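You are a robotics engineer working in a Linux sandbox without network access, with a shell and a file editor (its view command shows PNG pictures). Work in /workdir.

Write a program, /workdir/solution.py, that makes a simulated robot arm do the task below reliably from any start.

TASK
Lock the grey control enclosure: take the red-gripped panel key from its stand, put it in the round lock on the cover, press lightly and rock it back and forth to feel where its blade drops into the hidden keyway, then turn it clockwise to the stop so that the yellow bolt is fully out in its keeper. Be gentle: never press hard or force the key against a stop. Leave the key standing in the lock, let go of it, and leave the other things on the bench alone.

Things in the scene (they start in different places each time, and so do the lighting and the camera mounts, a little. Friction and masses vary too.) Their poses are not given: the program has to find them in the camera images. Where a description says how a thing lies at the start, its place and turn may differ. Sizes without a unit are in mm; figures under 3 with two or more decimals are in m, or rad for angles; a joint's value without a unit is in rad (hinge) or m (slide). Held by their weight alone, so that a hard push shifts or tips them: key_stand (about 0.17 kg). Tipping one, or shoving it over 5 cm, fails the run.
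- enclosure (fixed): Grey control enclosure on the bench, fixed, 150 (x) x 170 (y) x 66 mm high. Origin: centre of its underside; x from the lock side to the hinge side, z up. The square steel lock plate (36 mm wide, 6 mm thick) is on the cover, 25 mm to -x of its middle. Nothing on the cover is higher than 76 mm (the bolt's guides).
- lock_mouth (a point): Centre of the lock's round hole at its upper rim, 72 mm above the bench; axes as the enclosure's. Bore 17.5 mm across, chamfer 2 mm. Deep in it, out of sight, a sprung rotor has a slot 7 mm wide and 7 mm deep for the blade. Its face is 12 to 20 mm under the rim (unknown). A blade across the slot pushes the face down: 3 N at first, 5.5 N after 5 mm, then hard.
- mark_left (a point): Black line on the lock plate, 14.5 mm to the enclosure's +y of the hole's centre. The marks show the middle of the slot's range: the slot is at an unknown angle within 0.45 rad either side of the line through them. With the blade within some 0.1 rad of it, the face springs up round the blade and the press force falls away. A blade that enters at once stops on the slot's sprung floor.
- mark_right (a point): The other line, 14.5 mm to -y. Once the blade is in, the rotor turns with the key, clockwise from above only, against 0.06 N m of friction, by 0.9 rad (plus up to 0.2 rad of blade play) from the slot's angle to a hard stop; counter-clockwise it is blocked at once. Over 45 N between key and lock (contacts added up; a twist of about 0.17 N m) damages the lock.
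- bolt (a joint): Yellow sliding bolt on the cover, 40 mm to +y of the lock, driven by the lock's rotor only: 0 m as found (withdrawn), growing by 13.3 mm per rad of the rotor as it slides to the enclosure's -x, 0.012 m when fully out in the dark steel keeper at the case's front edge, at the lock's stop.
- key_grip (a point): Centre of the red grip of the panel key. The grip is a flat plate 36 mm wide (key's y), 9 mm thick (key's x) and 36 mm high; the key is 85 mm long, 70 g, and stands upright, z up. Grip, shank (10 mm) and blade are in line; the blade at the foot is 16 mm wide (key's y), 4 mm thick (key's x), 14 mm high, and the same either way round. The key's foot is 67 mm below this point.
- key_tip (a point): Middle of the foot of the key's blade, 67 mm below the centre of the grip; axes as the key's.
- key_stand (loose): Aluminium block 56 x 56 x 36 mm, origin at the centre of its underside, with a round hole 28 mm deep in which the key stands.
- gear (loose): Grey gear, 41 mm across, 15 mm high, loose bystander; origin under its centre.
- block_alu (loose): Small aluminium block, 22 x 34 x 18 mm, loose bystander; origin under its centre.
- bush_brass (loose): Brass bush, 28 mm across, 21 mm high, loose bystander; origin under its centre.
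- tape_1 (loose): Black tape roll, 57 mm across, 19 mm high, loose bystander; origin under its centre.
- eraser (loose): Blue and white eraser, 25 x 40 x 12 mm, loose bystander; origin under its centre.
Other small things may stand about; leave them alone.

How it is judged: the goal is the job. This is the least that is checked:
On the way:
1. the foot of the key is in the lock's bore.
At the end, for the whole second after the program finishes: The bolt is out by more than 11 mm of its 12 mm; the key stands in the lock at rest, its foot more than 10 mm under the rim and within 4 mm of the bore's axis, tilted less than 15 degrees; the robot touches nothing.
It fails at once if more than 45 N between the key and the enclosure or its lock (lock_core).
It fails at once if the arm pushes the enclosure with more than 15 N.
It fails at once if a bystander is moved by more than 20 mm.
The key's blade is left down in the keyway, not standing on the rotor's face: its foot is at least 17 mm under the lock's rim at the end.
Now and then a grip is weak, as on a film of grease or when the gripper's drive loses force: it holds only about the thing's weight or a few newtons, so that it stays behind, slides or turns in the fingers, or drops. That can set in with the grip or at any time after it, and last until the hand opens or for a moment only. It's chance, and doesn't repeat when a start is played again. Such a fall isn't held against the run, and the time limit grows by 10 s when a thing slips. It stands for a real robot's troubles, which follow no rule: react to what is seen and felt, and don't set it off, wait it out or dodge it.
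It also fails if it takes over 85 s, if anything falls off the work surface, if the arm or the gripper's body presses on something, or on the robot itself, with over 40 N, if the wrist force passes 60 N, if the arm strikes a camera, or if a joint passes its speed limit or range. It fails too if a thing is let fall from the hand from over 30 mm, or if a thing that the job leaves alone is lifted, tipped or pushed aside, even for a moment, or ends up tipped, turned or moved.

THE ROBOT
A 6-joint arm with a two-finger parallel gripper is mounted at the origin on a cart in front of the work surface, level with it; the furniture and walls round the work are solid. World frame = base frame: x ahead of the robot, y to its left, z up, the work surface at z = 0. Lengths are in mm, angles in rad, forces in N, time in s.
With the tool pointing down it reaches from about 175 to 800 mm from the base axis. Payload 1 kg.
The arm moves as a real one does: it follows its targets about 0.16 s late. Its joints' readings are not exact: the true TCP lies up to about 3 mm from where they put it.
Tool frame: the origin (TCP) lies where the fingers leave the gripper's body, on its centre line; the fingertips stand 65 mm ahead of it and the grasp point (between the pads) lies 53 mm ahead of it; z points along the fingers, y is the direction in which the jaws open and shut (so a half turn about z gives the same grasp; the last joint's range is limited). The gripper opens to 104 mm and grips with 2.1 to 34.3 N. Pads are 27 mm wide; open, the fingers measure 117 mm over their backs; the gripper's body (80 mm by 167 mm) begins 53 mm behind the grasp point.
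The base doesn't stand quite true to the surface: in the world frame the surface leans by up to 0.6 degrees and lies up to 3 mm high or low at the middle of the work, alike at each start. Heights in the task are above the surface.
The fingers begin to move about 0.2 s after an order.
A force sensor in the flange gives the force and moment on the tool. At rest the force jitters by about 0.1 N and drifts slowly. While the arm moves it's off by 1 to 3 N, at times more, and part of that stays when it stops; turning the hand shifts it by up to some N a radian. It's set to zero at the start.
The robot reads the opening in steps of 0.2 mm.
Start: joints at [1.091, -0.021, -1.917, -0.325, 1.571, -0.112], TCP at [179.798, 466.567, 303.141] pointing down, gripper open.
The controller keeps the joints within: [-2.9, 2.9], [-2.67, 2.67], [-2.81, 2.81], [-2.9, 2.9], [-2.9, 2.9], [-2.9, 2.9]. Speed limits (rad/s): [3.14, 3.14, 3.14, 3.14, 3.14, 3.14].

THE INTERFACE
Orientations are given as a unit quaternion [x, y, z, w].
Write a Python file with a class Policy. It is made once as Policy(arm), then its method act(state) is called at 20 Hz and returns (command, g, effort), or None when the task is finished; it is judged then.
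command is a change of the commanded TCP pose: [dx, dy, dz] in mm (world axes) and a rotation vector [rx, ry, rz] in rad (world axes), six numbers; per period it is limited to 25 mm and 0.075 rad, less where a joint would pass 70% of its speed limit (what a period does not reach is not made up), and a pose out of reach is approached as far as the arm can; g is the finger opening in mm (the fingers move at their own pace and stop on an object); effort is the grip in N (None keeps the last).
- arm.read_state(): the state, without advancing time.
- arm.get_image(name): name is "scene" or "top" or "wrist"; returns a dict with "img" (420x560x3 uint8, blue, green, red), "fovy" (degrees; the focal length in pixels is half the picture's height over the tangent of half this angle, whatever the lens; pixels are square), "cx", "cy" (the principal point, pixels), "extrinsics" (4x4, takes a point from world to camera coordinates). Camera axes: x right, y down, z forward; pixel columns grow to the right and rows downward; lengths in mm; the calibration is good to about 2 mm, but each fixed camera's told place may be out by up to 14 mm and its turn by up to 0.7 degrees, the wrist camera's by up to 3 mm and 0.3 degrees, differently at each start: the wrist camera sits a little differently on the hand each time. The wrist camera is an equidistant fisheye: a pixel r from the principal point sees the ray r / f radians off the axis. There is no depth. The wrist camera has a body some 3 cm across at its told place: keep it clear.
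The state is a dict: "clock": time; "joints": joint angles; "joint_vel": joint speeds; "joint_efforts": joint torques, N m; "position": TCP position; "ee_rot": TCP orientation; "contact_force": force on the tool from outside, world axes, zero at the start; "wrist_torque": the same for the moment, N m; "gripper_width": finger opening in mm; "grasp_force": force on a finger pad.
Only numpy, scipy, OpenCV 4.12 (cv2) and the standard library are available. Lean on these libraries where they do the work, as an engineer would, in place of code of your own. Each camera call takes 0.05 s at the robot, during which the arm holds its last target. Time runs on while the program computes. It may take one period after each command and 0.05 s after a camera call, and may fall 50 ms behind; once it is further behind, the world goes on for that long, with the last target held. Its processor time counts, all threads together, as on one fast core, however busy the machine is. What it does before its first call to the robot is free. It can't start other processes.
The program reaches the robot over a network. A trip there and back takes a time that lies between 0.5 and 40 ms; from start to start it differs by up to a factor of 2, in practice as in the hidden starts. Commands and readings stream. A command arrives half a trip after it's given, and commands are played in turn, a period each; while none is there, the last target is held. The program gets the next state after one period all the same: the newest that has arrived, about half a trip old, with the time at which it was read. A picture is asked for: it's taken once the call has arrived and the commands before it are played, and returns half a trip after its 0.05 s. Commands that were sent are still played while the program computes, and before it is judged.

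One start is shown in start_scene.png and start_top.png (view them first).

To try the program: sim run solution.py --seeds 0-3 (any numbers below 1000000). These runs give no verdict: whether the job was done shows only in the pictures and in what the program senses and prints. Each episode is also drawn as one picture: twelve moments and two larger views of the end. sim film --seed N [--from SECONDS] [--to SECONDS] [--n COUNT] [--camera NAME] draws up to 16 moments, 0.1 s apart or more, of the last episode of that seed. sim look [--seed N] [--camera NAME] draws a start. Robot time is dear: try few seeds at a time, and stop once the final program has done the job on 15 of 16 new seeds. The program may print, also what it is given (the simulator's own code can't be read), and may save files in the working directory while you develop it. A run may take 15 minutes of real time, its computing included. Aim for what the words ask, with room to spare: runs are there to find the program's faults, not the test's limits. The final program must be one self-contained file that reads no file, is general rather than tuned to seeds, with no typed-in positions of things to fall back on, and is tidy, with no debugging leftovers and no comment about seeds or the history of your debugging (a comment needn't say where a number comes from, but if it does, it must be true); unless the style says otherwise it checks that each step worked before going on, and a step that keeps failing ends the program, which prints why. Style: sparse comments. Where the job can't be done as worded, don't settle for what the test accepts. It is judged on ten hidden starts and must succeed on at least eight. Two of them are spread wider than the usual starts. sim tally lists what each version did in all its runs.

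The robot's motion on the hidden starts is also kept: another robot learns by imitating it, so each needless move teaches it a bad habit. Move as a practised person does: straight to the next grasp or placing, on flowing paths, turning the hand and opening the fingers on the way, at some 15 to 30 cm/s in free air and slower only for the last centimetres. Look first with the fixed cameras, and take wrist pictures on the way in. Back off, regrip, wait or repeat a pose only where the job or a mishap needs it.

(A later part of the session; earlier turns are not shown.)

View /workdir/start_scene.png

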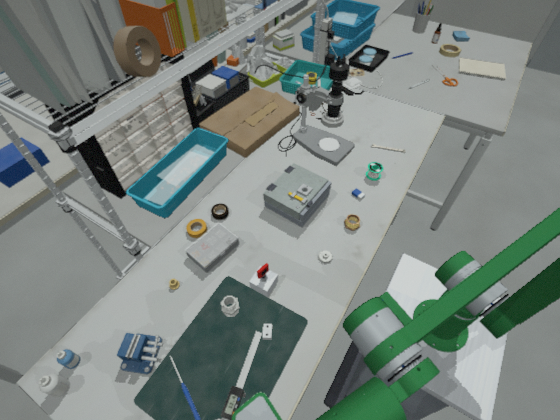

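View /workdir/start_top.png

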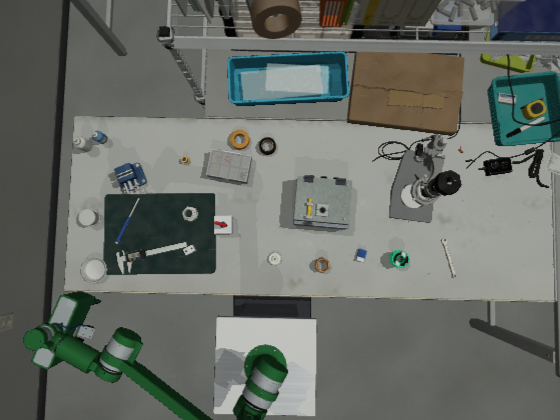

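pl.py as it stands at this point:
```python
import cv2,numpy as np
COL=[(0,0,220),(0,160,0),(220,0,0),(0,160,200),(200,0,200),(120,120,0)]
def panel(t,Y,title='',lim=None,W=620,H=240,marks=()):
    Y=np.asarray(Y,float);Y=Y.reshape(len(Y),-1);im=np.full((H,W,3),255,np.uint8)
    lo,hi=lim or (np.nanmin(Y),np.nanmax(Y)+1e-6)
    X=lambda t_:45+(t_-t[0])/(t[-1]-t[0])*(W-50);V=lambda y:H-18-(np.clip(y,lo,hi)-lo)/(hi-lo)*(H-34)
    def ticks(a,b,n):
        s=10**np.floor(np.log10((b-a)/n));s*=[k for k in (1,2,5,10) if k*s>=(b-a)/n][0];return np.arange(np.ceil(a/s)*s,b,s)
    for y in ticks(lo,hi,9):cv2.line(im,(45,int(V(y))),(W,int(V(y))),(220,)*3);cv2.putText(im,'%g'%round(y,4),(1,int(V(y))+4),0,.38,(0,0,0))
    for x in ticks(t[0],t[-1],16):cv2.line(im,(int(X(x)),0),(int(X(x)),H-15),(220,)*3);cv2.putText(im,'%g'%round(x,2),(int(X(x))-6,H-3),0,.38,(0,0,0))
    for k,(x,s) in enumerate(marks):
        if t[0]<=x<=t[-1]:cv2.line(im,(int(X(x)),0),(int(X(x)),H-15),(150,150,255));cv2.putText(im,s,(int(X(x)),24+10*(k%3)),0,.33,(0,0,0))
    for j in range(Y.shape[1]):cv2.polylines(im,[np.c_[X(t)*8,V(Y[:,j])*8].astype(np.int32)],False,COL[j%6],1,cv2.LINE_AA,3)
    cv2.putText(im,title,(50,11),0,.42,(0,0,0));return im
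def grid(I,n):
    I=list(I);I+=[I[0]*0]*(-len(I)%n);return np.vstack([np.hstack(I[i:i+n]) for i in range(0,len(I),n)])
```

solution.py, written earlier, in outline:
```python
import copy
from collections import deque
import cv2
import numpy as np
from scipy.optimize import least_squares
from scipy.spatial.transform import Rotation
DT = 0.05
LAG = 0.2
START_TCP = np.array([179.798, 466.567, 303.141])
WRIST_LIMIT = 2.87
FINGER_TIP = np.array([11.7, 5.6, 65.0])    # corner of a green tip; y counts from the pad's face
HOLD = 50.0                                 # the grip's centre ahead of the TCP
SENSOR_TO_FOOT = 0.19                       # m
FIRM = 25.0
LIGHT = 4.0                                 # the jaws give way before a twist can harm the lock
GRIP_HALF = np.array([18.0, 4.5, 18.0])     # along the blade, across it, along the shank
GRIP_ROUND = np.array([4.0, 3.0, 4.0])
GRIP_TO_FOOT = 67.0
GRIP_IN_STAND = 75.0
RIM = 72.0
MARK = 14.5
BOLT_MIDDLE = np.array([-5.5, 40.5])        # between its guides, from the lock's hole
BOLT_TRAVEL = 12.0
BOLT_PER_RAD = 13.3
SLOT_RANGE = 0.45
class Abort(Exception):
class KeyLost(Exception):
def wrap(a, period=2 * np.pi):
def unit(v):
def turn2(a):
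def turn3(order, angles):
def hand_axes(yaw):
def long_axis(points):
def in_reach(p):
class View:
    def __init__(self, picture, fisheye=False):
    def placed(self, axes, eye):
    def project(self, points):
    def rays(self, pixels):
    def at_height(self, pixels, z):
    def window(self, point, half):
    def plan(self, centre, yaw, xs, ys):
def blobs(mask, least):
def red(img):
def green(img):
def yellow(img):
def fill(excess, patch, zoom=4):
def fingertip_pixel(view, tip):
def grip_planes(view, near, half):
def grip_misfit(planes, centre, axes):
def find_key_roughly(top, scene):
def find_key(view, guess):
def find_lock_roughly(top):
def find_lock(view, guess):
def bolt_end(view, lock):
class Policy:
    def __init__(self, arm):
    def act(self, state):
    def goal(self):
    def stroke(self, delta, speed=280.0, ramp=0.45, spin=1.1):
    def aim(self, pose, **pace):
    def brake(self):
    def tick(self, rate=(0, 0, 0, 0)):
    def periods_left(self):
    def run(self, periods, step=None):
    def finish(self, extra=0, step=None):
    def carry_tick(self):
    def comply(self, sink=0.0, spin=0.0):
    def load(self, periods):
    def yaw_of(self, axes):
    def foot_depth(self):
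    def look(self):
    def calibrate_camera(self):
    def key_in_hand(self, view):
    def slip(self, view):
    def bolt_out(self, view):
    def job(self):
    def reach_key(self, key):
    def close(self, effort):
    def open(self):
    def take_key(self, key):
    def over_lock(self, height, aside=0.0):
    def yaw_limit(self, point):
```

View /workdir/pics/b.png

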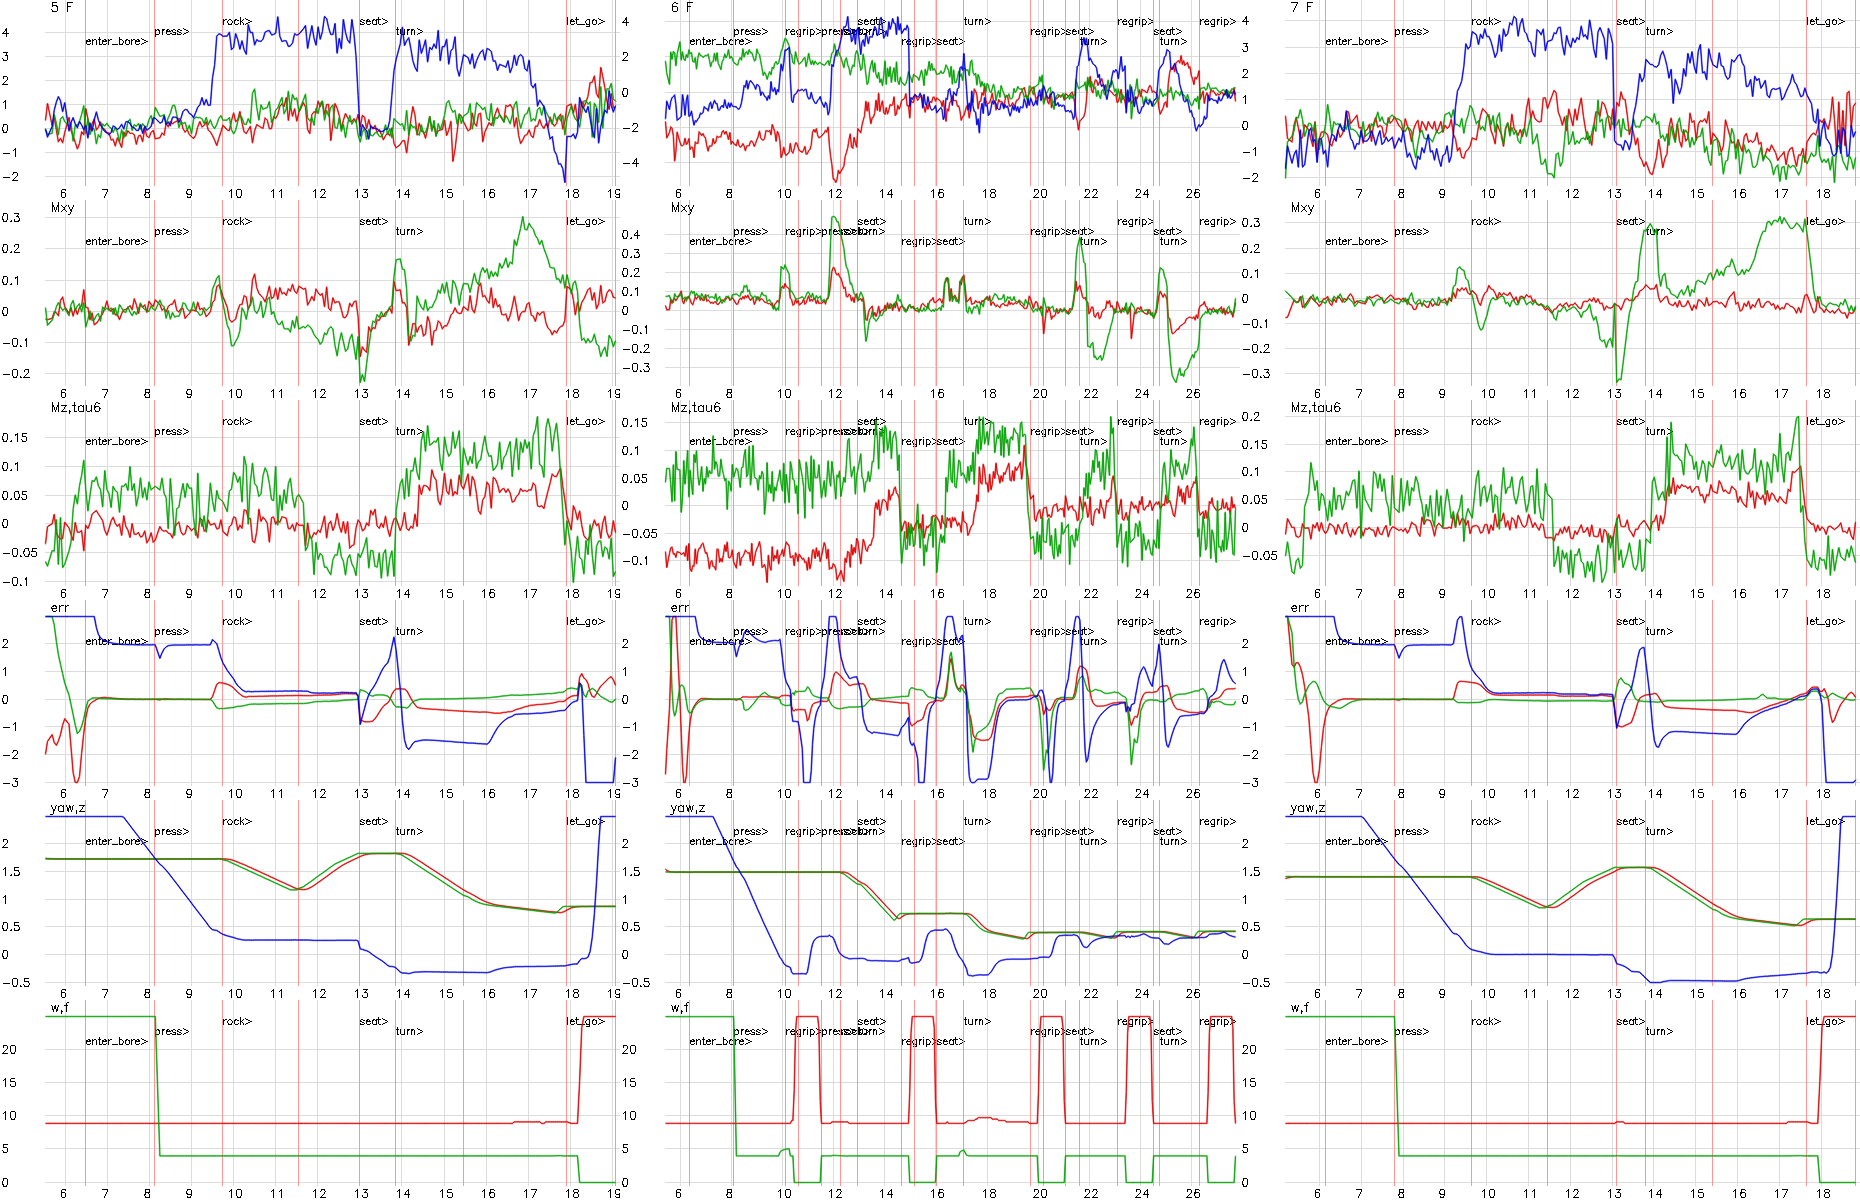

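```bash
cd /workdir; cat > v.py <<'E'
import pickle,time
from solution import *;from pl import *
np.set_printoptions(precision=2,suppress=True,linewidth=200)
LK={5:[468.82,-216.33,72,.16],6:[503.63,-136.25,72,-.08],7:[447.83,-41.38,72,-.16],8:[445,-167.25,72,-.25]}
I=[]
for i in LK:
    d=pickle.load(open(f'data/run{i}.pkl','rb'));P=d['pics']
    for n,p,s in (P[8],P[-3],P[-2]):
        v=View(p,True);v.eye=v.eye+v.axes@d['shift'];L=np.array(LK[i])
        im=cv2.convertScaleAbs(v.plan(L,L[3],np.arange(-55,45,.16),np.arange(58,5,-.16))[0],alpha=1.5)
        for x in(-20,8,20,32):cv2.line(im,(int((x+55)/.16),0),(int((x+55)/.16),70),(255,0,0))
        I.append(im)
cv2.imwrite('pics/a.png',grid(I,3))
d=pickle.load(open(f'data/run6.pkl','rb'))
cv2.imwrite('pics/b.png',grid([cv2.resize(cv2.convertScaleAbs(p['img'][160:370,160:320],alpha=1.5),None,fx=1.9,fy=1.9) for n,p,s in d['pics'] if 10<s['clock']<22],6))
d=pickle.load(open(f'data/run3.pkl','rb'));print([round(s['grasp_force'],1) for s in d['log'][70:130]])
E
python3 v.py
```

View /workdir/pics/a.png

View /workdir/pics/b.png

```text
[0.0, 0.0, 0.0, 0.0, 10.6, 20.0, 20.0, 20.0, 20.0, 3.6, 2.1, 2.0, 2.0, 2.0, 2.0, 2.0, 20.0, 20.0, 20.0, 20.0, 20.0, 20.0, 20.0, 20.0, 20.0, 20.0, 20.0, 20.0, 20.0, 20.0, 20.0, 20.0, 20.0, 20.0, 20.0, 20.0, 20.0, 20.0, 20.0, 20.0, 20.0, 20.0, 20.0, 20.0, 20.0, 20.0, 20.0, 20.0, 20.0, 20.0, 20.0, 20.0, 20.0, 20.0, 20.0, 20.0, 20.0, 20.0, 20.0, 20.0]
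```

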